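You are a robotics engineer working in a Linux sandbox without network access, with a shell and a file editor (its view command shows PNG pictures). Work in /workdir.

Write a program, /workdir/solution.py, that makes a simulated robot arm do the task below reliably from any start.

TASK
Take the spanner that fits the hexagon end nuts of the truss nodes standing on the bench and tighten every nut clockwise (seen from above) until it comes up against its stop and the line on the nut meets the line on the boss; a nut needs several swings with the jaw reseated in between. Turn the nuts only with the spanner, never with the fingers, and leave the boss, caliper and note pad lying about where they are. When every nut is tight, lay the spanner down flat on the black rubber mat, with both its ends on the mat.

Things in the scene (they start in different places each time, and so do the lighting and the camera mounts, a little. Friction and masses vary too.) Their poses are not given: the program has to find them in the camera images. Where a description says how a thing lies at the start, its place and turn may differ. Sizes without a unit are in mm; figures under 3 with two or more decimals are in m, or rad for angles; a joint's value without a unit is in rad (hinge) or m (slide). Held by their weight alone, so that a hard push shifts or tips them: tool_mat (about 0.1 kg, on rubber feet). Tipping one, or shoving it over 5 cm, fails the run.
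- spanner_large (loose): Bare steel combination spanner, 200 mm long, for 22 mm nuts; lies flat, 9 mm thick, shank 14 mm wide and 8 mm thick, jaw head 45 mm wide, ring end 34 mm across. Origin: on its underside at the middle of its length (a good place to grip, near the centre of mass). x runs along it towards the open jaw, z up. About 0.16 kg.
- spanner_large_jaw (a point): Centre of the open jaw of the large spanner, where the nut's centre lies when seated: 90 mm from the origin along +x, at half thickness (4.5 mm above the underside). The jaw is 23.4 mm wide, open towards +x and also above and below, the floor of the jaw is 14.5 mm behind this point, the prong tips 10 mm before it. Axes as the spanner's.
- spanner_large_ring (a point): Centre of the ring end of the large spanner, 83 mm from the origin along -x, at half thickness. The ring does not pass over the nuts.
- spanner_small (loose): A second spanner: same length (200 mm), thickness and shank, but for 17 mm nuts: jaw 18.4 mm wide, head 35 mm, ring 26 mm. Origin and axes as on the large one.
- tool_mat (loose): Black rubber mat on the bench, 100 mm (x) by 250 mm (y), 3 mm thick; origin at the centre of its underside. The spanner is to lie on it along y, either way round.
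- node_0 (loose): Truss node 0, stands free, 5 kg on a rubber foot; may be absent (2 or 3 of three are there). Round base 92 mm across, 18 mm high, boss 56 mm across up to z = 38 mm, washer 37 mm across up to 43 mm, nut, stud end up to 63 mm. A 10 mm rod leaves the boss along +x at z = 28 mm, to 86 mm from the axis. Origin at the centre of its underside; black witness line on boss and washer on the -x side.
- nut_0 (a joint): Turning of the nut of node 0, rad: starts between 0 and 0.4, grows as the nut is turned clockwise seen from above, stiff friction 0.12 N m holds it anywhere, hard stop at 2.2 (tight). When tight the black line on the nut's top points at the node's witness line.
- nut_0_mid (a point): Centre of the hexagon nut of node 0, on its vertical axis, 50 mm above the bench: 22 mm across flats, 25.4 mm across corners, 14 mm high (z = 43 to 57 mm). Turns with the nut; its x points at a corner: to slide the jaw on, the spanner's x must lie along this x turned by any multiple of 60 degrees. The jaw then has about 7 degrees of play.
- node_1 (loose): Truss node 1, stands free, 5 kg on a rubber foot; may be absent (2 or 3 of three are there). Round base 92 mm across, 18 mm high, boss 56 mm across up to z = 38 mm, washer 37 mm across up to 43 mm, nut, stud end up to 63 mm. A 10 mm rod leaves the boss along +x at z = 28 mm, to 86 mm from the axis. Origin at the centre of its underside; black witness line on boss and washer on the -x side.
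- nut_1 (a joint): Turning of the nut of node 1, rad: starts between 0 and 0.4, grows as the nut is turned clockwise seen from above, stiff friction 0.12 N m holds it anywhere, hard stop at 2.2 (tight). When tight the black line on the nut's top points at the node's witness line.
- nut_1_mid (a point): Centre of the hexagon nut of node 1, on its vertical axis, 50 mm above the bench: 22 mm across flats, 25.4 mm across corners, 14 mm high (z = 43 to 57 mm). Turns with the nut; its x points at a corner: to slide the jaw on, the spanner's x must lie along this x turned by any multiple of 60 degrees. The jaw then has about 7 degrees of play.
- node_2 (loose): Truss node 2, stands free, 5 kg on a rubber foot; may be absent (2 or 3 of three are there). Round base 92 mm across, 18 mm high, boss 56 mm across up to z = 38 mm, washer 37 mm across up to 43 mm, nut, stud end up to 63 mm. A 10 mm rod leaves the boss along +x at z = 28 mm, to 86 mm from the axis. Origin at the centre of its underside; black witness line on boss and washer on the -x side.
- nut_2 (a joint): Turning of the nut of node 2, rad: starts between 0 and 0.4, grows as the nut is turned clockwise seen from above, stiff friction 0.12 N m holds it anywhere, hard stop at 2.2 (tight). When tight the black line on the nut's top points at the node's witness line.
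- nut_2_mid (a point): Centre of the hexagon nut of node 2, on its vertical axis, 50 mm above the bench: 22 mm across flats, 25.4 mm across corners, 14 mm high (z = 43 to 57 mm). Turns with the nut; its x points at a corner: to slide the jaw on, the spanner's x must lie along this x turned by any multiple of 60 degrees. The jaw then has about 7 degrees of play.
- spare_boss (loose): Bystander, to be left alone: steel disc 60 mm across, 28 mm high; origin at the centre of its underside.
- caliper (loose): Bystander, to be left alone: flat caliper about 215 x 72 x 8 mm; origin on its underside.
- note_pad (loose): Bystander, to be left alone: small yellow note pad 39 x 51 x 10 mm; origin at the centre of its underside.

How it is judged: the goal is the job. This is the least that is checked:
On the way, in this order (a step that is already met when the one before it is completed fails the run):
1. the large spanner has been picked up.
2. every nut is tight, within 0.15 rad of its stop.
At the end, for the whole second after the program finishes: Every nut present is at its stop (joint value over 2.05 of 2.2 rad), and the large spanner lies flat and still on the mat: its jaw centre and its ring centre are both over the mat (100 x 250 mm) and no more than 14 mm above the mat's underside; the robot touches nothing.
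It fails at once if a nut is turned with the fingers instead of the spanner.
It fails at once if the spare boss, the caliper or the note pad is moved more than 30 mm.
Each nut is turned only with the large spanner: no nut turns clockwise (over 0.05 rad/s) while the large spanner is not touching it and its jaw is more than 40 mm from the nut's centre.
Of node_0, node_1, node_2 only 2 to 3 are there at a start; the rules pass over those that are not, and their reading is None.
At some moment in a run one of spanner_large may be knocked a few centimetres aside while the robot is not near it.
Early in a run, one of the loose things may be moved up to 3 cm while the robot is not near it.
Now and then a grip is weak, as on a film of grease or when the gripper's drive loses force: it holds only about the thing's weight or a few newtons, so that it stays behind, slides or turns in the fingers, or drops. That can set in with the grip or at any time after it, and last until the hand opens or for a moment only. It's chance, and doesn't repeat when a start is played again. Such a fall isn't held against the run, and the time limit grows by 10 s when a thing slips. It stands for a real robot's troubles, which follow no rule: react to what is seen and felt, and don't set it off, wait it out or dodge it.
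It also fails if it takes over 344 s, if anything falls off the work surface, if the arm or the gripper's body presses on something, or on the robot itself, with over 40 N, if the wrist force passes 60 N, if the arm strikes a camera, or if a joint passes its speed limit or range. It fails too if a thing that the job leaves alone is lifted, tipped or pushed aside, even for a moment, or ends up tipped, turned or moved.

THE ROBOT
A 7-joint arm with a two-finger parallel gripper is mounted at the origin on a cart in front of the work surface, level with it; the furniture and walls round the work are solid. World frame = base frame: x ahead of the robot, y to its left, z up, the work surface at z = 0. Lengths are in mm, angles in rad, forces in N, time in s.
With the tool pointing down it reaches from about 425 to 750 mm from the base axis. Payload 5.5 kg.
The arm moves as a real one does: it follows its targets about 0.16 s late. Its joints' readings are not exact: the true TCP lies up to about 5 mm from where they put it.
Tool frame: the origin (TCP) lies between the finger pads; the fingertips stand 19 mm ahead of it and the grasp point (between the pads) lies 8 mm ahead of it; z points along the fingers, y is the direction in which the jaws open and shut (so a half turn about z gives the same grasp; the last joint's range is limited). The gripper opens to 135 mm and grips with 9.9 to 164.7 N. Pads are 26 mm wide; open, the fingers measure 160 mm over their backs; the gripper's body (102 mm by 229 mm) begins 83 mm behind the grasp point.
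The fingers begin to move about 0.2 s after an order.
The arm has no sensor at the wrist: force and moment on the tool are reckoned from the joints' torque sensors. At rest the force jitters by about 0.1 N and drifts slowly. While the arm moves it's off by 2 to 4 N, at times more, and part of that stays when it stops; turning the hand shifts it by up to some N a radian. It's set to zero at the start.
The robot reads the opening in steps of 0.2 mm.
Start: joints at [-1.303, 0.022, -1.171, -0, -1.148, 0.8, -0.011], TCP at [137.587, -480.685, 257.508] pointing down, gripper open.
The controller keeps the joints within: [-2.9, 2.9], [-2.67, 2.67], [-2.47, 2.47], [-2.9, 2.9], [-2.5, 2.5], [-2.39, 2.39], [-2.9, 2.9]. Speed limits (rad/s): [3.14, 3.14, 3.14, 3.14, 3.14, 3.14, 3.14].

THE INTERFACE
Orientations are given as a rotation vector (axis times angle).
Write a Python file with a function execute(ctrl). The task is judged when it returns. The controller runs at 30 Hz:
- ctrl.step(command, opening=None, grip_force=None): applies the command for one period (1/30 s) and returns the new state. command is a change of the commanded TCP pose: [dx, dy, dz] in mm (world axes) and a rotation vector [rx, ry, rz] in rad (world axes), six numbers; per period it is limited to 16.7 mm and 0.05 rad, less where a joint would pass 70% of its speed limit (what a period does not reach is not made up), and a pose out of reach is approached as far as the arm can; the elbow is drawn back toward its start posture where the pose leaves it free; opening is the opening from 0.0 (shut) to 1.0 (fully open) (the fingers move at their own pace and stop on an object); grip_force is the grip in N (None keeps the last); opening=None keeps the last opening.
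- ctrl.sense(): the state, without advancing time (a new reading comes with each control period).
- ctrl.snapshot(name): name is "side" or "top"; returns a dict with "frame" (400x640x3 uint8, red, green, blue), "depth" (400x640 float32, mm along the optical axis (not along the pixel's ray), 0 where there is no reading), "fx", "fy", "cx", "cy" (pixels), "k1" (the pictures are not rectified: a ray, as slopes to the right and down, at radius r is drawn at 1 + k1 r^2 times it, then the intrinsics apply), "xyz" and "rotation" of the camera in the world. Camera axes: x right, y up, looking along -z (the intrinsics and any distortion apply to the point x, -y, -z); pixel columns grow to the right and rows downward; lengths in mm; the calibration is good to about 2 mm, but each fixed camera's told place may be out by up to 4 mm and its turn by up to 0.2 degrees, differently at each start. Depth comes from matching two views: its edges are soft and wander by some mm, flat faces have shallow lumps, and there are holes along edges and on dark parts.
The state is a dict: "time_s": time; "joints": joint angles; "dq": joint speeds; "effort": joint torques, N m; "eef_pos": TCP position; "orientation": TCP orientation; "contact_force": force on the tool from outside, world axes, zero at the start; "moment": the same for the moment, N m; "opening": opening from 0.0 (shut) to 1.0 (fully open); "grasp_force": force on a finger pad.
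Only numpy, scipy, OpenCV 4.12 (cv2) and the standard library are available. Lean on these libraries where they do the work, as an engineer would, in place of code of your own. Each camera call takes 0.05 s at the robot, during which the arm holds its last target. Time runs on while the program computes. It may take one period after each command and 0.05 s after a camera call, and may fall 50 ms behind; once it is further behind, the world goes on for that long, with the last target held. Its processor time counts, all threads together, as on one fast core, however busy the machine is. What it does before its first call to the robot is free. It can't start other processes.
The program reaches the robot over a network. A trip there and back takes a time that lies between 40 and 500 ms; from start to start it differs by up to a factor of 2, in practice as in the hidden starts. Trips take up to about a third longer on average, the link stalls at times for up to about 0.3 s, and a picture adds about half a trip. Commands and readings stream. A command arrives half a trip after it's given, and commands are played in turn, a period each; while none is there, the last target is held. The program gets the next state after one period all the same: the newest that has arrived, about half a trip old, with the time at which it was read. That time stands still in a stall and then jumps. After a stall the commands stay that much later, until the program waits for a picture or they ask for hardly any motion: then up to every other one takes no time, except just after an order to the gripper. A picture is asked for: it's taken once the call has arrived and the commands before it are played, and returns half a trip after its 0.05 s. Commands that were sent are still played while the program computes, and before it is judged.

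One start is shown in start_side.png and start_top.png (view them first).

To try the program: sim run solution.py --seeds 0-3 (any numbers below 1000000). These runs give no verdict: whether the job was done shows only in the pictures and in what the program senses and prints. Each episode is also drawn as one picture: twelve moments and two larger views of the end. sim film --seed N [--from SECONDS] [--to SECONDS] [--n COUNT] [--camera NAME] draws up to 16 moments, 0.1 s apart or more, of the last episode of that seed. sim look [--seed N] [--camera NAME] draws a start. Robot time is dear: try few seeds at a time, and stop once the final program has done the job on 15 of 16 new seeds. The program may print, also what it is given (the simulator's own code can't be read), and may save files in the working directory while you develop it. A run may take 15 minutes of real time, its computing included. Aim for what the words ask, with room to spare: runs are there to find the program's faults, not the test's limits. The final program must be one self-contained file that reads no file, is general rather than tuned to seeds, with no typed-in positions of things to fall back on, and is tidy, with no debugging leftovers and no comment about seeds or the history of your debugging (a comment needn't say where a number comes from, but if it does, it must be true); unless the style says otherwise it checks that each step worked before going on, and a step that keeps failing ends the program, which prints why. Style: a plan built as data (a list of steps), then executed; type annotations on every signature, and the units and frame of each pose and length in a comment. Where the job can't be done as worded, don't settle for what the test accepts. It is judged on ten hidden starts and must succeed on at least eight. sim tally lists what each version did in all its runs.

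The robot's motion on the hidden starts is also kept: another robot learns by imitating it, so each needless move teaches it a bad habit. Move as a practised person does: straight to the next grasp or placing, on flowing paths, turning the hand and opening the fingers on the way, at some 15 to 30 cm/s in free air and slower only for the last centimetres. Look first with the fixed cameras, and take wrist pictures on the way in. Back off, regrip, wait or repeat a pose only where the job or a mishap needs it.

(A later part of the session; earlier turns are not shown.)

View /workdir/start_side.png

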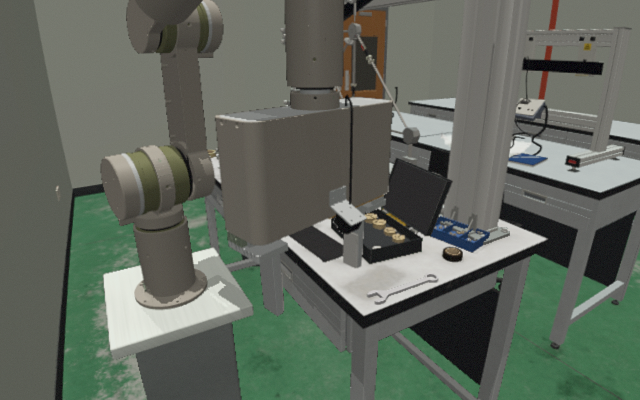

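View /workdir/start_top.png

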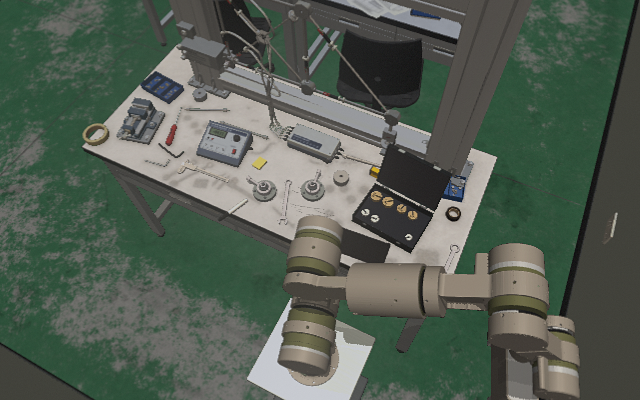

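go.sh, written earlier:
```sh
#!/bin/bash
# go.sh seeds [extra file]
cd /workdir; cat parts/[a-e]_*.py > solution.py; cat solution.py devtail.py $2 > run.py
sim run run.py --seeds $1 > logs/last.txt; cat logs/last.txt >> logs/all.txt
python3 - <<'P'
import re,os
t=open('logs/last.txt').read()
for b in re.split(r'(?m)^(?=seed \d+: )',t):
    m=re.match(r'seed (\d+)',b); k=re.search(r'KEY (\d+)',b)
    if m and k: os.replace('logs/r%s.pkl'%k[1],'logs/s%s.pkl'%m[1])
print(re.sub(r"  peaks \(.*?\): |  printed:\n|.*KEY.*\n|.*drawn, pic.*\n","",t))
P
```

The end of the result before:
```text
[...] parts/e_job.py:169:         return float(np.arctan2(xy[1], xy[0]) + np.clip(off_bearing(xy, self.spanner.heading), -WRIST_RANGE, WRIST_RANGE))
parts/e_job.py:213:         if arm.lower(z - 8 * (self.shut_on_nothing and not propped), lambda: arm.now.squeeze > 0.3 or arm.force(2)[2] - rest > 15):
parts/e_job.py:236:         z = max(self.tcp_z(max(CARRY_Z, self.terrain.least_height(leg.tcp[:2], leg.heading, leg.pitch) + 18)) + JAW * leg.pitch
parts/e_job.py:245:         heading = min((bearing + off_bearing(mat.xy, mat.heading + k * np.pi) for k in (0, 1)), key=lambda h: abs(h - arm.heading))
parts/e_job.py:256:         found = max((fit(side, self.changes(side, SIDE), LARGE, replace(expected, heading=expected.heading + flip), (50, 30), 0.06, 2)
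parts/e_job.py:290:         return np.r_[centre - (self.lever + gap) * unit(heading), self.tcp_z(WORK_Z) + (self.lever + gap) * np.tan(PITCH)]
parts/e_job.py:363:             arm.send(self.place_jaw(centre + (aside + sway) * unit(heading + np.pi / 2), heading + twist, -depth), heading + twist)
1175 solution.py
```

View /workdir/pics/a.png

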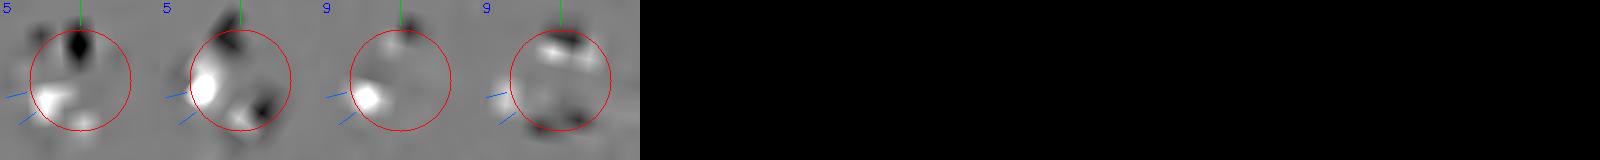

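```bash
cd /workdir && cat > /tmp/e3.py <<'P'
from ed import sub
sub('b_vision.py',
'''            black = cv2.morphologyEx((self.grey < 0.36 * self.white).astype(np.uint8), cv2.MORPH_OPEN, np.ones((3, 3), np.uint8))
''','''            dark = (self.grey < 0.36 * self.white).astype(np.uint8)
            black = cv2.morphologyEx(dark, cv2.MORPH_OPEN, np.ones((3, 3), np.uint8))
''',
'''    shift = (col + summit(score[row, col - 1:col + 2]) - margin[0], row + summit(score[row - 1:row + 2, col]) - margin[1])
''','''    shift = (col + summit(score[row, col - 1:col + 2]) - margin[0],
             row + summit(score[row - 1:row + 2, col]) - margin[1])
''',
'''        rim = cv2.remap(top.height, top.pixels(np.insert(body.xy + circle(42), 2, 18, -1)[None]), None, cv2.INTER_LINEAR)
''','''        rim_pixels = top.pixels(np.insert(body.xy + circle(42), 2, 18, -1)[None])
        rim = cv2.remap(top.height, rim_pixels, None, cv2.INTER_LINEAR)
''',
"A node's pose with the heading of its rod: a ridge in the depth picture, which the bolts on the base agree with.",
"A node's pose with the heading of its rod: a ridge in the depth picture that agrees with the base's bolts.",
'''pose, reach)) for k, pose, reach in guesses if rests(pose, reach[1])]''','''pose, reach))
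               for k, pose, reach in guesses if rests(pose, reach[1])]''',
'''> 0.015) for view, change in zip(views, changes)]''','''> 0.015)
             for view, change in zip(views, changes)]''')
sub('c_plan.py',
'''    xs, ys = np.linspace(x0, x1, int((x1 - x0) / 7) + 2), np.linspace(-half_width, half_width, int(half_width / 3.5) + 2)
''','''    xs = np.linspace(x0, x1, int((x1 - x0) / 7) + 2)
    ys = np.linspace(-half_width, half_width, int(half_width / 3.5) + 2)
''',
"Whether a spanner could lie in a pose, give or take a distance (mm): both halves on something, and inside nothing.",
"Whether a spanner could lie in a pose, give or take `slack` (mm): both halves borne, and inside nothing.",
'''        return (all(gaps(half).min() < 12 for half in (patch(-105 - slack, 10, 25 + slack), patch(-10, 105 + slack, 25 + slack)))
''','''        halves = patch(-105 - slack, 10, 25 + slack), patch(-10, 105 + slack, 25 + slack)
        return (all(gaps(half).min() < 12 for half in halves)
''',
'''        fingers = patch(along - 19, along + 19, width / 2 + 18)
        return terrain.under(spanner.xy + turned(fingers, spanner.heading)).max() + abs''','''        fingers = spanner.xy + turned(patch(along - 19, along + 19, width / 2 + 18), spanner.heading)
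        return terrain.under(fingers).max() + abs''')
sub('d_arm.py',
'''        pose += wanted / max(1.0, np.linalg.norm(wanted[:3]) / 16, np.linalg.norm(wanted[3:]) / 0.048)  # the controller's limits
''','''        pose += wanted / max(1.0, np.linalg.norm(wanted[:3]) / MAX_SHIFT, np.linalg.norm(wanted[3:]) / MAX_TURN)
''',
'''FREE_SPEED, NEAR''','''MAX_SHIFT, MAX_TURN = 16.0, 0.048  # mm and rad per period, just inside the controller's limits
FREE_SPEED, NEAR''',
'''        if self.needed is not None and all(r.squeeze < self.needed or abs(r.width - SHANK) > 4 for r in self.readings[-2:]):
''','''        latest = self.readings[-2:]
        if self.needed is not None and all(r.squeeze < self.needed or abs(r.width - SHANK) > 4 for r in latest):
''',
'''            self.send(np.r_[self.tcp[:2], min(self.tcp[2], max(z, self.tcp[2] - 14 * PERIOD, self.now.tcp[2] - 3.5))], self.heading)
''','''            next_z = max(z, self.tcp[2] - 14 * PERIOD, self.now.tcp[2] - 3.5)  # never far ahead of the arm
            self.send(np.r_[self.tcp[:2], min(self.tcp[2], next_z)], self.heading)
''')
sub('e_job.py',
'''arm.heading, 150.0, arm.pitch), *arm.arc_to(tcp[:2], heading, clear, tcp[2])])''','''arm.heading, 150.0, arm.pitch),
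                   *arm.arc_to(tcp[:2], heading, clear, tcp[2])])''',
'''        self.parallax = np.average([s.xy - t.xy for t, s in both], 0, [min(t.score, s.score) ** 4 + 1e-9 for t, s in both])
''','''        weights = [min(t.score, s.score) ** 4 + 1e-9 for t, s in both]
        self.parallax = np.average([s.xy - t.xy for t, s in both], 0, weights)
''',
'''        return float(np.arctan2(xy[1], xy[0]) + np.clip(off_bearing(xy, self.spanner.heading), -WRIST_RANGE, WRIST_RANGE))
''','''        wrist = np.clip(off_bearing(xy, self.spanner.heading), -WRIST_RANGE, WRIST_RANGE)
        return float(np.arctan2(xy[1], xy[0]) + wrist)
''',
'''        if arm.lower(z - 8 * (self.shut_on_nothing and not propped), lambda''','''        lowest = z - 8 * (self.shut_on_nothing and not propped)
        if arm.lower(lowest, lambda''',
'''        z = max(self.tcp_z(max(CARRY_Z, self.terrain.least_height(leg.tcp[:2], leg.heading, leg.pitch) + 18)) + JAW * leg.pitch
                for leg in arm.arc_to(tcp[:2], heading, 0, 0, pitch))
''','''        z = max(self.tcp_z(max(CARRY_Z, self.terrain.least_height(leg.tcp[:2], leg.heading, leg.pitch) + 18))
                + JAW * leg.pitch for leg in arm.arc_to(tcp[:2], heading, 0, 0, pitch))
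''',
'''for k in (0, 1)), key=lambda h''','''for k in (0, 1)),
                      key=lambda h''',
'''        found = max((fit(side, self.changes(side, SIDE), LARGE, replace(expected, heading=expected.heading + flip), (50, 30), 0.06, 2)
''','''        change = self.changes(side, SIDE)
        found = max((fit(side, change, LARGE, replace(expected, heading=expected.heading + flip), (50, 30), 0.06, 2)
''',
'''        return np.r_[centre - (self.lever + gap) * unit(heading), self.tcp_z(WORK_Z) + (self.lever + gap) * np.tan(PITCH)]
''','''        reach = self.lever + gap
        return np.r_[centre - reach * unit(heading), self.tcp_z(WORK_Z) + reach * np.tan(PITCH)]
''',
'''            arm.send(self.place_jaw(centre + (aside + sway) * unit(heading + np.pi / 2), heading + twist, -depth), heading + twist)
''','''            aim = centre + (aside + sway) * unit(heading + np.pi / 2)
            arm.send(self.place_jaw(aim, heading + twist, -depth), heading + twist)
''',
'# ---------------------------------------------------------------- the job','\n# ---------------------------------------------------------------- the job')
P
PYTHONPATH=. python3 /tmp/e3.py; cat parts/[a-e]_*.py > solution.py; awk 'length>120' solution.py; python3 -m pyflakes solution.py; grep -n -B3 '^# -------' solution.py | cat -A | cut -c1-80; wc -l parts/*.py; python3 - <<'P'
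import ast
t=ast.parse(open('/workdir/solution.py').read())
for n in ast.walk(t):
    if isinstance(n,ast.FunctionDef):
        if n.returns is None or any(a.annotation is None and a.arg!='self' for a in n.args.args): print('ann',n.name)
import re
s=open('/workdir/solution.py').read()
for n in set(re.findall(r'(?m)^([A-Z_]+)\b',s))|set(re.findall(r'def (\w+)',s)):
    if len(re.findall(r'\b'+n+r'\b',s))<2: print('unused',n)
P
```

```text
40-    return (angle + period / 2) % period - period / 2$
41-$
42-$
43:# ---------------------------------------------------------------- shapes$
--$
84-NODE = (BASE, *BOLTS, *ROD, *TOWER)$
85-$
86-$
87:# ---------------------------------------------------------------- vision$
--$
430-    return max(options, key=merit, default=None)$
431-$
432-$
433:# ---------------------------------------------------------------- planning$
--$
572-    return min(product((0.0, -15.0, 15.0, -30.0, 30.0), (42.0, 32.0)), key=c
573-$
574-$
575:# ---------------------------------------------------------------- the arm$
--$
719-$
720-$
721-$
722:# ---------------------------------------------------------------- the job$
   42 parts/a_head.py
  388 parts/b_vision.py
  144 parts/c_plan.py
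  146 parts/d_arm.py
  474 parts/e_job.py
 1194 total
unused execute
```

```bash
cd /workdir && sed -i '1d' parts/e_job.py && sed -i "s/wrapm('swing',.*/wrapm('swing',lambda j,a,r,L:'to %.0f L %.1f>%.1f dC %s'%(np.degrees(a[1].end),L,j.lever,(r-a[0]).round(1)))/; /print('     dbg'/d" devtail.py && cat parts/[a-e]_*.py > solution.py && sim run solution.py --seeds 100-103; sim --help
```

```text
seed 100: ran (114.92 s, 8.09 s of it while the program computed)
  peaks (forces smoothed over 0.04 s; joint_speed as a share of its limit): {'wrist_N': 38.7, 'joint_speed': 0.42}
  printed:
    1.4 s, survey the bench: done
    11.9 s, pick up the large spanner: done
    22.2 s, tighten nut 1 of 3: the jaw did not stay on the nut
    43.0 s, tighten nut 1 of 3: the jaw did not stay on the nut
    69.3 s, tighten nut 1 of 3: the spanner met something in its swing
    78.7 s, tighten nut 1 of 3: a finger landed on something beside the spanner
    103.4 s, tighten nut 1 of 3: the jaw did not stay on the nut
    112.6 s, tighten nut 1 of 3: a finger landed on something beside the spanner
    Giving up: could not tighten nut 1 of 3 in 6 attempts.
seed 101: ran (58.16 s, 3.34 s of it while the program computed)
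  peaks (forces smoothed over 0.04 s; joint_speed as a share of its limit): {'wrist_N': 30.79, 'joint_speed': 0.42}
  printed:
    1.4 s, survey the bench: done
    11.8 s, pick up the large spanner: done
    31.3 s, tighten nut 1 of 2: done
    50.9 s, tighten nut 2 of 2: done
    56.5 s, lay the spanner on the mat: done
seed 102: ran (82.58 s, 4.68 s of it while the program computed)
  peaks (forces smoothed over 0.04 s; joint_speed as a share of its limit): {'wrist_N': 29.05, 'joint_speed': 0.48}
  printed:
    1.4 s, survey the bench: done
    13.2 s, pick up the large spanner: done
    13.8 s, tighten nut 1 of 3: the grip gave way (14 N at 13.8 mm)
    16.6 s, tighten nut 1 of 3: the grip gave way (9 N at 13.8 mm)
    39.7 s, tighten nut 1 of 3: done
    58.0 s, tighten nut 2 of 3: done
    75.4 s, tighten nut 3 of 3: done
    80.8 s, lay the spanner on the mat: done
seed 103: ran (55.43 s, 3.01 s of it while the program computed)
  peaks (forces smoothed over 0.04 s; joint_speed as a share of its limit): {'wrist_N': 22.75, 'joint_speed': 0.55}
  printed:
    1.6 s, survey the bench: done
    11.8 s, pick up the large spanner: done
    31.2 s, tighten nut 1 of 2: done
    47.4 s, tighten nut 2 of 2: done
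    53.7 s, lay the spanner on the mat: done
seed 100 drawn, picture: /workdir/pics/film_79_100.png
seed 101 drawn, picture: /workdir/pics/film_79_101.png
seed 102 drawn, picture: /workdir/pics/film_79_102.png
seed 103 drawn, picture: /workdir/pics/film_79_103.png
4 run
usage: sim [-h] {run,look,film,tally} ...

positional arguments:
  {run,look,film,tally}

options:
  -h, --help            show this help message and exit
```

View /workdir/pics/film_79_100.png

```bash
cd /workdir && sim film --seed 100 --from 10 --to 24 --n 12 --camera side; cat pl.py
```

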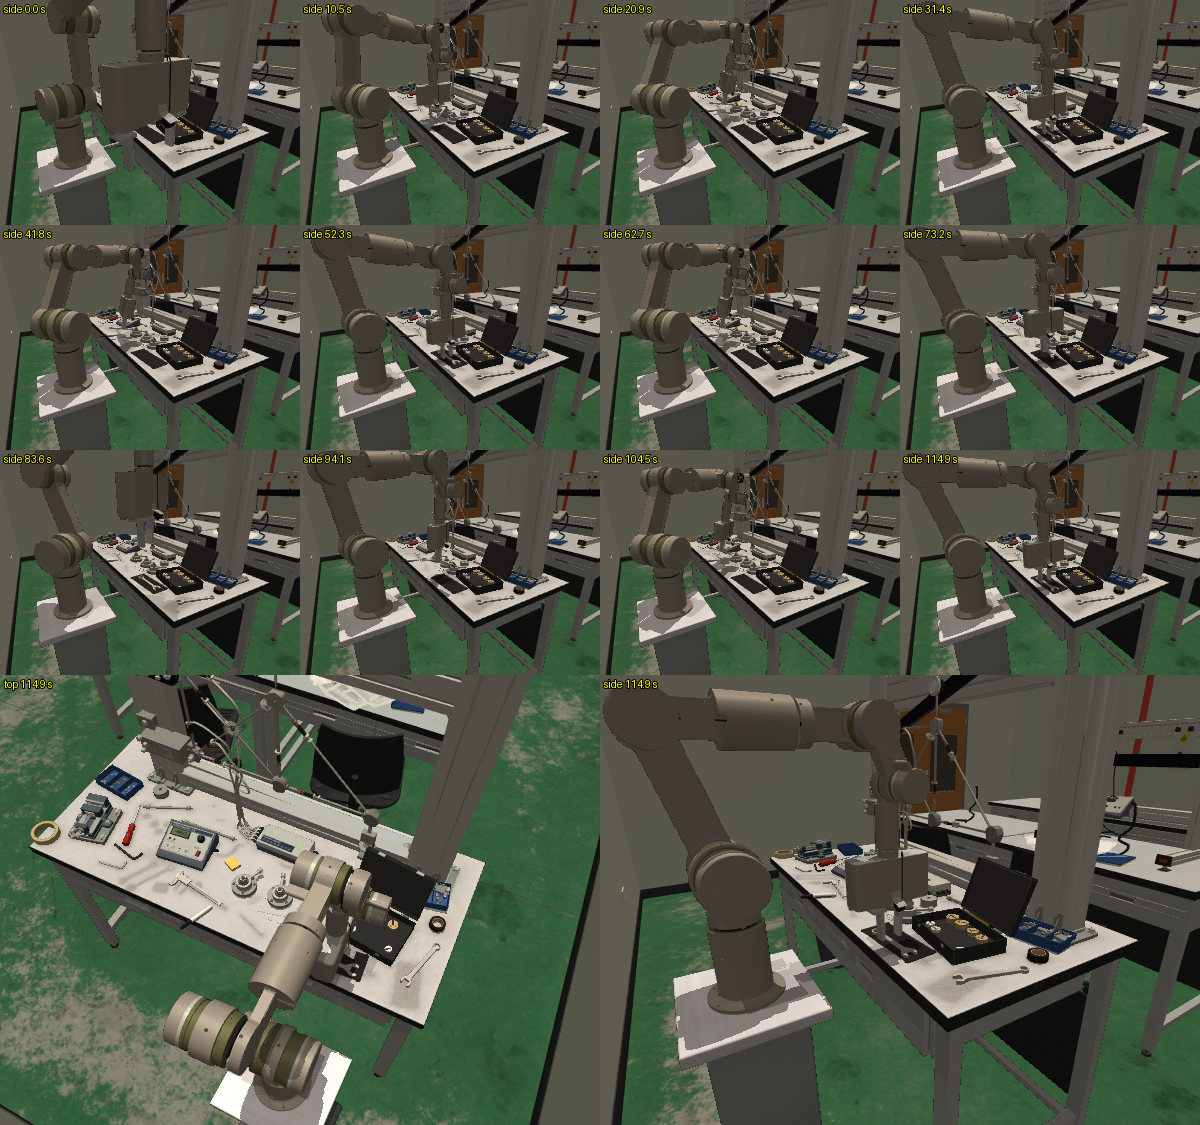

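```text
picture: /workdir/pics/part_3_100.png
import pickle,numpy as np,sys
from plot import plot
from scipy.spatial.transform import Rotation as R
def show(log,t0=0,t1=1e9,fn='pics/p.png'):
    log=[l for l in log if t0<=l[2]['time_s']<=t1]
    S=[l[2] for l in log]; g=lambda k:np.array([s[k] for s in S])
    M=R.from_rotvec(g('orientation')).as_matrix(); y=np.unwrap(np.arctan2(M[:,1,0],M[:,0,0])); yc=np.array([l[1] for l in log]); y+=np.round((yc[0]-y[0])/2/np.pi)*2*np.pi
    h=y-np.pi; loc=lambda v:np.c_[v[:,0]*np.cos(h)+v[:,1]*np.sin(h),-v[:,0]*np.sin(h)+v[:,1]*np.cos(h),v[:,2]]
    P=np.array([l[0] for l in log]); u=np.c_[np.cos(h),np.sin(h),0*h]; uc=-np.c_[np.cos(yc),np.sin(yc),0*h]
    J=g('eef_pos')+90*u; Jc=P+90*uc; J0=np.median(J,0)
    plot(g('time_s'),[('jaw meas(rgb)/cmd local',np.clip(np.c_[loc(J-J0),loc(Jc-J0)],-15,15)),('cmd-meas local',np.clip(loc(Jc-J),-6,6)),('yaw',np.degrees(np.c_[h,yc-np.pi])),('F local',loc(g('contact_force'))),('Mz, Mnut, eff7',np.c_[g('moment')[:,2],g('moment')[:,2]-.09*loc(g('contact_force'))[:,1],g('effort')[:,6]]),('open',np.clip(g('opening')*135,12,20)),('gf',g('grasp_force'))],fn)
    last=None
    for l in log:
        if l[3]!=last: print('%s@%.1f'%(l[3],l[2]['time_s']),end=' '); last=l[3]
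if __name__=='__main__':
    show(pickle.load(open(sys.argv[1],'rb'))[0],*map(float,sys.argv[2:]))
```

```bash
cd /workdir && cat > x_short.py <<'P'
ATTEMPTS=2
P
./go.sh 100 x_short.py; python3 pl.py logs/s100.pkl 13 26
```

View /workdir/pics/p.png

```text
seed 100: ran (55.36 s, 4.83 s of it while the program computed)
{'wrist_N': 36.21, 'joint_speed': 0.39}
    1.4 s, survey the bench: done
       7.8-12.4 grasp gz 18.4 al 0 at [454. 289.  18.] h -96
    12.4 s, pick up the large spanner: done
       16.2-19.2 seat h 29 resid [ 0.3 -0.1]
    22.7 s, tighten nut 1 of 3: the jaw did not stay on the nut
       29.7-33.2 grasp gz 18.3 al 0 at [422.  43.  21.] h -86
       36.8-40.1 seat h 29 resid [-2.6 -0.3]
    43.7 s, tighten nut 1 of 3: the jaw did not stay on the nut
    Giving up: could not tighten nut 1 of 3 in 2 attempts.
    END 50.7 offset [0. 0.] parallax [-4.3 -3.8]
1 run

tighten@13.0 seat@16.2 swing@19.2 recover@22.7 put_on_mat@23.9
```

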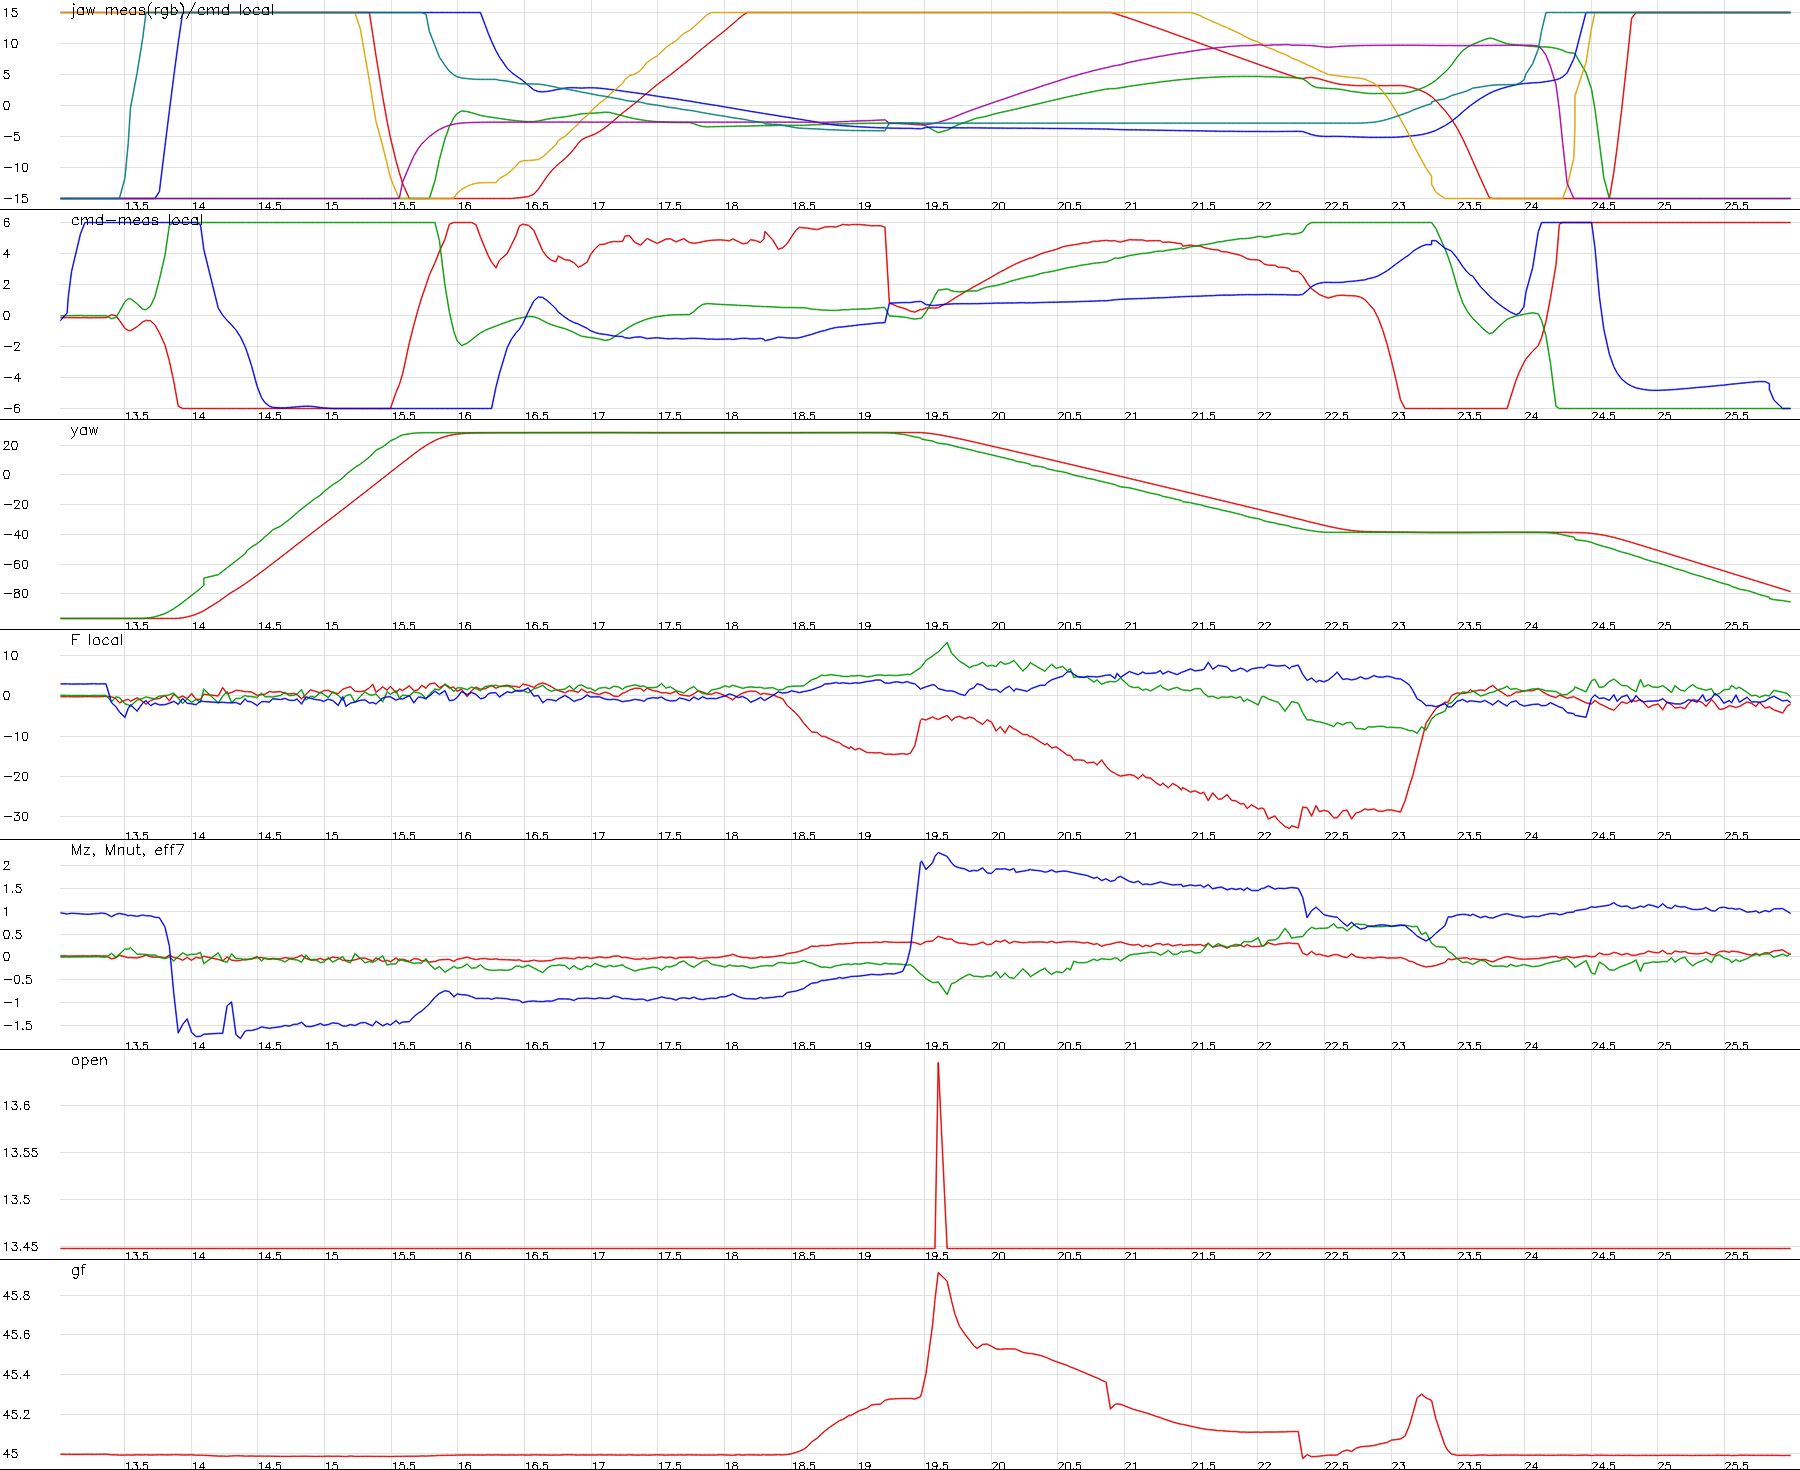

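```bash
cd /workdir && cat > t11.py <<'P'
import pickle,glob,sys
exec(''.join(open(f).read() for f in sorted(glob.glob('parts/[a-e]_*.py'))))
log,pics,nodes=pickle.load(open('logs/s%s.pkl'%sys.argv[1],'rb'))
print([(n[0].round(1),round(np.degrees(n[1]))) for n in nodes])
from itertools import groupby
for k,g in groupby(log,lambda l:l[3]):
    g=list(g)
    if k!='swing': continue
    R=[Arm.decode(l[2]) for l in g]; h=np.array([r.heading for r in R]); T=np.array([r.tcp[:2] for r in R])
    a,l=unit(h).T,unit(h+np.pi/2).T; o=np.ones(len(h))
    A=np.vstack([np.c_[l,0*o,-o],np.c_[a,-o,0*o]]); b=np.r_[(T*l).sum(1),(T*a).sum(1)]
    s=np.linalg.lstsq(A,b)[0]; print(R[0].time,s.round(1),np.std(A@s-b).round(2),R[0].tcp.round(1))
L=[p for p in pics if p[2]=='go_to_lookout']; P=[View(p[3]) for p in L[:2]]
j=Job(type('A',(),{})()); j.go_to_lookout=lambda:P[:2]; j.survey()
for n in j.nodes: print(n.seen)
print(j.first_seen, j.spanner)
out=[]
for k,v in enumerate(P):
    im=cv2.resize(v.shot['frame'][...,::-1].copy(),None,fx=5,fy=5,interpolation=cv2.INTER_CUBIC)
    for sh,p in [(NODE,n.seen[k]) for n in j.nodes]+[(LARGE,j.first_seen[k])]:
        for pr in sh:
            px=v.pixels(np.insert(p.xy+turned(pr.outlines[0],p.heading),2,pr.top,-1)); cv2.polylines(im,[np.round((px+.5)*5-.5).astype(np.int32)],True,(0,0,255),1)
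    c=(v.pixels(np.r_[np.mean([n.pose.xy for n in j.nodes],0)+(-30,0),20][None])[0]*5).astype(int)
    out.append(cv2.getRectSubPix(im,(1200,600),tuple(map(float,c))))
cv2.imwrite('pics/a.png',np.vstack(out))
P
OMP_NUM_THREADS=1 python3 t11.py 100
```

View /workdir/pics/a.png

```text
[(array([537.4, 425.5]), -20), (array([552.9, 287.7]), 19), (array([538.6, 163. ]), -19)]
19.2 [530.  438.4  83.2  15.6] 0.44 [464.5 385.3  82.6]
40.1167 [528.1 437.5  84.   15.6] 0.73 [462.  383.7  83.2]
(Pose(xy=array([539.36435393, 427.21627043]), heading=np.float64(-0.3466939724280769), z=0.0, slope=0.0, score=0.7569655179977417), Pose(xy=array([534.82999036, 422.87616051]), heading=np.float64(-0.3466939724280769), z=0.0, slope=0.0, score=0.7174986600875854))
(Pose(xy=array([554.85031985, 289.43893219]), heading=np.float64(0.33633231299858235), z=0.0, slope=0.0, score=0.7386272549629211), Pose(xy=array([550.79352551, 286.31810689]), heading=np.float64(0.33633231299858235), z=0.0, slope=0.0, score=0.5779479742050171))
(Pose(xy=array([540.54572421, 164.6914487 ]), heading=np.float64(-0.3368588825987331), z=0.0, slope=0.0, score=0.6842449903488159), Pose(xy=array([536.0249535 , 161.34015283]), heading=np.float64(-0.3368588825987331), z=0.0, slope=0.0, score=0.5786141157150269))
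(Pose(xy=array([456.14343906, 290.9741131 ]), heading=4.601122189199152, z=0.0, slope=0.0, score=0.6656489968299866), Pose(xy=array([452.09098379, 287.3040018 ]), heading=4.602189401844067, z=0.0, slope=0.0, score=0.7349916696548462)) Pose(xy=array([454.33302328, 289.32844215]), heading=4.602189401844067, z=0.0, slope=0.0, score=0.7349916696548462)
```

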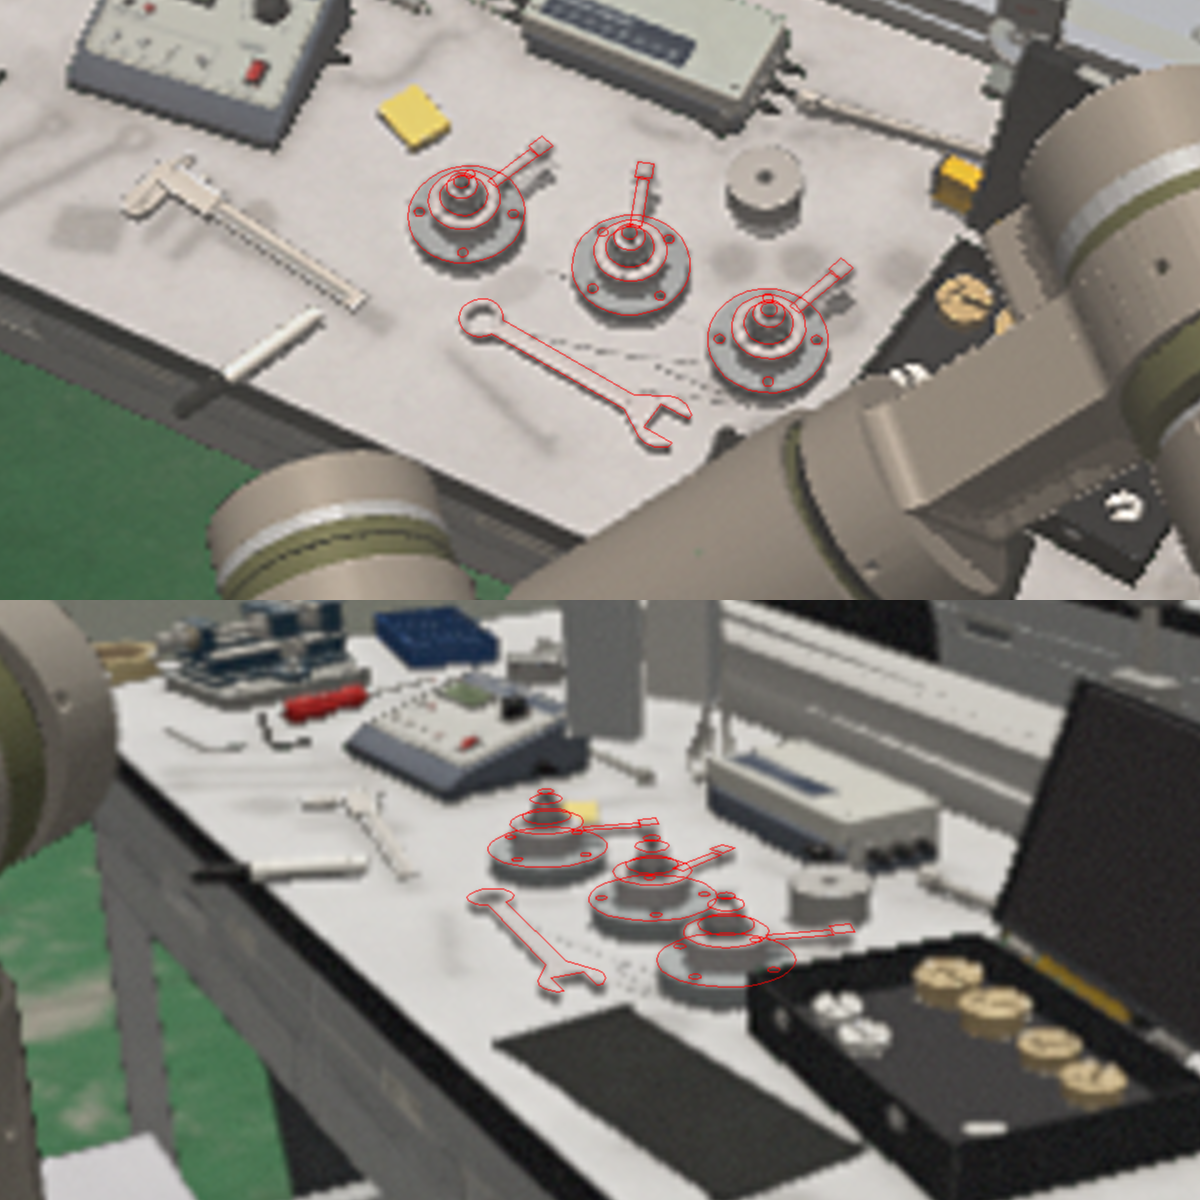

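```bash
cd /workdir && cat >> t11.py <<'P'
out=[]
for name,t,who,shot in pics[2:]:
    v=View(shot); k=int(name=='side'); d=v.detail(100)
    print(name,round(t,1),who,[((m:=slide(v,d,NODE,n.seen[k],(38,38))).xy.__sub__(n.seen[k].xy).round(1).tolist(),round(m.score,2)) for n in j.nodes])
    im=cv2.resize(v.shot['frame'][...,::-1].copy(),None,fx=4,fy=4,interpolation=cv2.INTER_CUBIC)
    for sh,p in [(NODE,n.seen[k]) for n in j.nodes]:
        for pr in sh[:1]+sh[-1:]:
            px=v.pixels(np.insert(p.xy+turned(pr.outlines[0],p.heading),2,pr.top,-1)); cv2.polylines(im,[np.round((px+.5)*4-.5).astype(np.int32)],True,(0,0,255),1)
    c=(v.pixels(np.r_[np.mean([n.pose.xy for n in j.nodes],0)+(-30,0),20][None])[0]*4).astype(int)
    o=cv2.getRectSubPix(im,(560,400),tuple(map(float,c))); cv2.putText(o,'%s %.1f'%(name,t),(5,20),0,.7,(0,255,255),2); out.append(o)
out=(out+[0*o]*9)[:9]
cv2.imwrite('pics/a.png',np.vstack([np.hstack(out[i:i+3]) for i in (0,3,6)]))
P
OMP_NUM_THREADS=1 python3 t11.py 100 | tail -12
```

View /workdir/pics/a.png

```text
(Pose(xy=array([539.36435393, 427.21627043]), heading=np.float64(-0.3466939724280769), z=0.0, slope=0.0, score=0.7569655179977417), Pose(xy=array([534.82999036, 422.87616051]), heading=np.float64(-0.3466939724280769), z=0.0, slope=0.0, score=0.7174986600875854))
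(Pose(xy=array([554.85031985, 289.43893219]), heading=np.float64(0.33633231299858235), z=0.0, slope=0.0, score=0.7386272549629211), Pose(xy=array([550.79352551, 286.31810689]), heading=np.float64(0.33633231299858235), z=0.0, slope=0.0, score=0.5779479742050171))
(Pose(xy=array([540.54572421, 164.6914487 ]), heading=np.float64(-0.3368588825987331), z=0.0, slope=0.0, score=0.6842449903488159), Pose(xy=array([536.0249535 , 161.34015283]), heading=np.float64(-0.3368588825987331), z=0.0, slope=0.0, score=0.5786141157150269))
(Pose(xy=array([456.14343906, 290.9741131 ]), heading=4.601122189199152, z=0.0, slope=0.0, score=0.6656489968299866), Pose(xy=array([452.09098379, 287.3040018 ]), heading=4.602189401844067, z=0.0, slope=0.0, score=0.7349916696548462)) Pose(xy=array([454.33302328, 289.32844215]), heading=4.602189401844067, z=0.0, slope=0.0, score=0.7349916696548462)
top 8.1 close_in [([0.1, 0.3], 0.59), ([2.4, -40.5], 0.02), ([-0.3, -0.2], 0.6)]
side 8.3 close_in [([-0.2, 0.2], 0.63), ([-0.1, -0.3], 0.59), ([-0.3, -0.2], 0.58)]
side 12.7 tighten [([0.4, 0.1], 0.35), ([0.2, -0.2], 0.39), ([-0.2, -0.2], 0.6)]
side 30.0 put_on_mat [([-6.9, -1.1], 0.13), ([-1.3, -1.7], 0.23), ([0.2, 0.1], 0.39)]
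side 33.5 tighten [([-25.0, 45.5], 0.01), ([42.9, -4.6], 0.01), ([-0.4, 0.9], 0.34)]
side 50.9 put_on_mat [([-5.6, 0.1], 0.17), ([-0.6, -0.0], 0.21), ([0.2, 0.2], 0.39)]
top 53.6 go_to_lookout [([0.0, 0.0], 0.75), ([0.0, 0.0], 0.74), ([0.1, -0.0], 0.65)]
side 53.9 go_to_lookout [([-0.2, -0.3], 0.73), ([-0.1, -0.3], 0.58), ([-0.1, -0.2], 0.58)]
```

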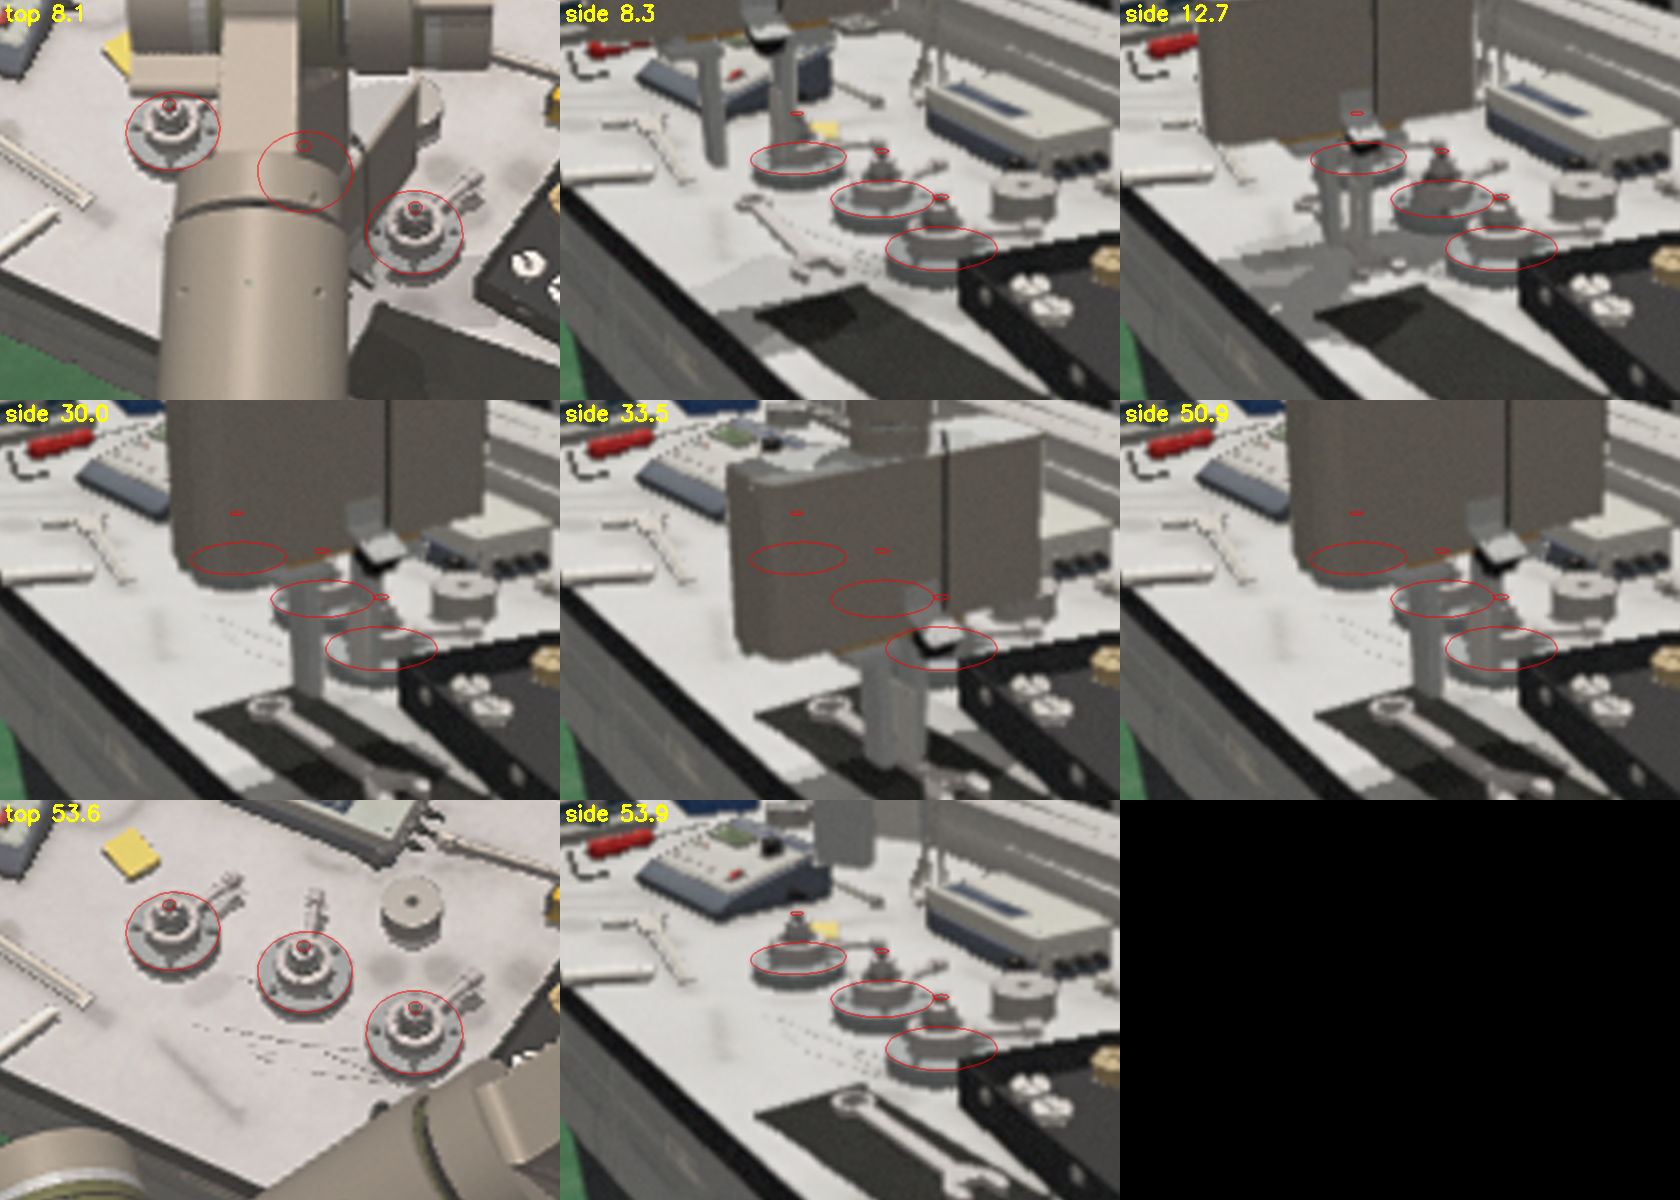

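```bash
cd /workdir && cat > t12.py <<'P'
import pickle,glob,sys
exec(''.join(open(f).read() for f in sorted(glob.glob('parts/[a-e]_*.py'))))
out=[]
for seed in sys.argv[1:]:
  log,pics,nodes=pickle.load(open('logs/s%s.pkl'%seed,'rb')); n=0
  print([ (p[0],np.round(p[3]['xyz'])) for p in pics[:2]])
  for name,t,who,shot in pics[2:]:
    if name=='top' or who=='go_to_lookout' or n>=4: continue
    n+=1
    v=View(shot); st=min((l[2] for l in log),key=lambda s:abs(s['time_s']-t)); R=Rotation.from_rotvec(st['orientation']); w=st['opening']*135/2
    im=cv2.resize(v.shot['frame'][...,::-1].copy(),None,fx=8,fy=8,interpolation=cv2.INTER_CUBIC); im=np.clip(im*1.4,0,255).astype(np.uint8)
    for sg in (1,-1):
        pts=np.array([(-13,sg*w,-20),(-13,sg*w,19),(13,sg*w,19),(13,sg*w,-20)]); px=v.pixels(R.apply(pts)+st['eef_pos']); cv2.polylines(im,[np.round((px+.5)*8-.5).astype(np.int32)],True,(0,0,255),1)
    c=(v.pixels(np.array(st['eef_pos'])[None])[0]*8).astype(int)
    o=cv2.getRectSubPix(im,(450,450),tuple(map(float,c))); cv2.putText(o,'%s %.1f'%(seed,t),(5,20),0,.7,(0,255,255),2); out.append(o)
  out+=[0*o]*(4-n)
cv2.imwrite('pics/a.png',np.vstack([np.hstack(out[i:i+4]) for i in range(0,len(out),4)]))
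P
OMP_NUM_THREADS=1 python3 t12.py 100 5 9; grep END logs/all.txt | tail -30
```

View /workdir/pics/a.png

```text
[('top', array([-307., -206., 1581.])), ('side', array([ -79., -846.,  516.]))]
[('top', array([-299., -212., 1593.])), ('side', array([ -58., -853.,  529.]))]
[('top', array([-303., -218., 1589.])), ('side', array([ -68., -868.,  529.]))]
    END 44.4 offset [-4.7 -2.6] parallax [3.  2.6]
    END 59.5 offset [-3.5 -0.5] parallax [3.  2.6]
    END 72.5 offset [-2.   0.4] parallax [-6.8 -3. ]
    END 84.2 offset [-2.2  5.5] parallax [-9.2 -4.5]
    END 104.2 offset [-1.3  0. ] parallax [  3.6 -11.5]
    END 78.8 offset [-5.1 -0.2] parallax [-3.5  5.7]
    END 110.6 offset [1.8 3.9] parallax [ 1.8 -1. ]
    END 72.6 offset [0. 0.] parallax [2.8 9.4]
    END 49.7 offset [-0.2  8.2] parallax [-1.1 -6. ]
    END 54.4 offset [0. 0.] parallax [2.8 9.4]
    END 98.4 offset [-4.1  3.8] parallax [-0.1 -9.3]
    END 103.7 offset [-0.3  7. ] parallax [-1.1 -6. ]
    END 84.1 offset [-2.5  4.8] parallax [-0.1 -9.3]
    END 99.0 offset [0. 0.] parallax [3.1 2.5]
    END 77.6 offset [-4.7 -1.6] parallax [3.1 2.5]
    END 97.7 offset [-2.4 -4.2] parallax [-1.9  4.3]
    END 86.1 offset [-0.8 -0.5] parallax [2.8 9.4]
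    END 143.9 offset [-2.8  0.9] parallax [-11.7  -0. ]
    END 50.7 offset [0. 0.] parallax [-4.3 -3.8]
```

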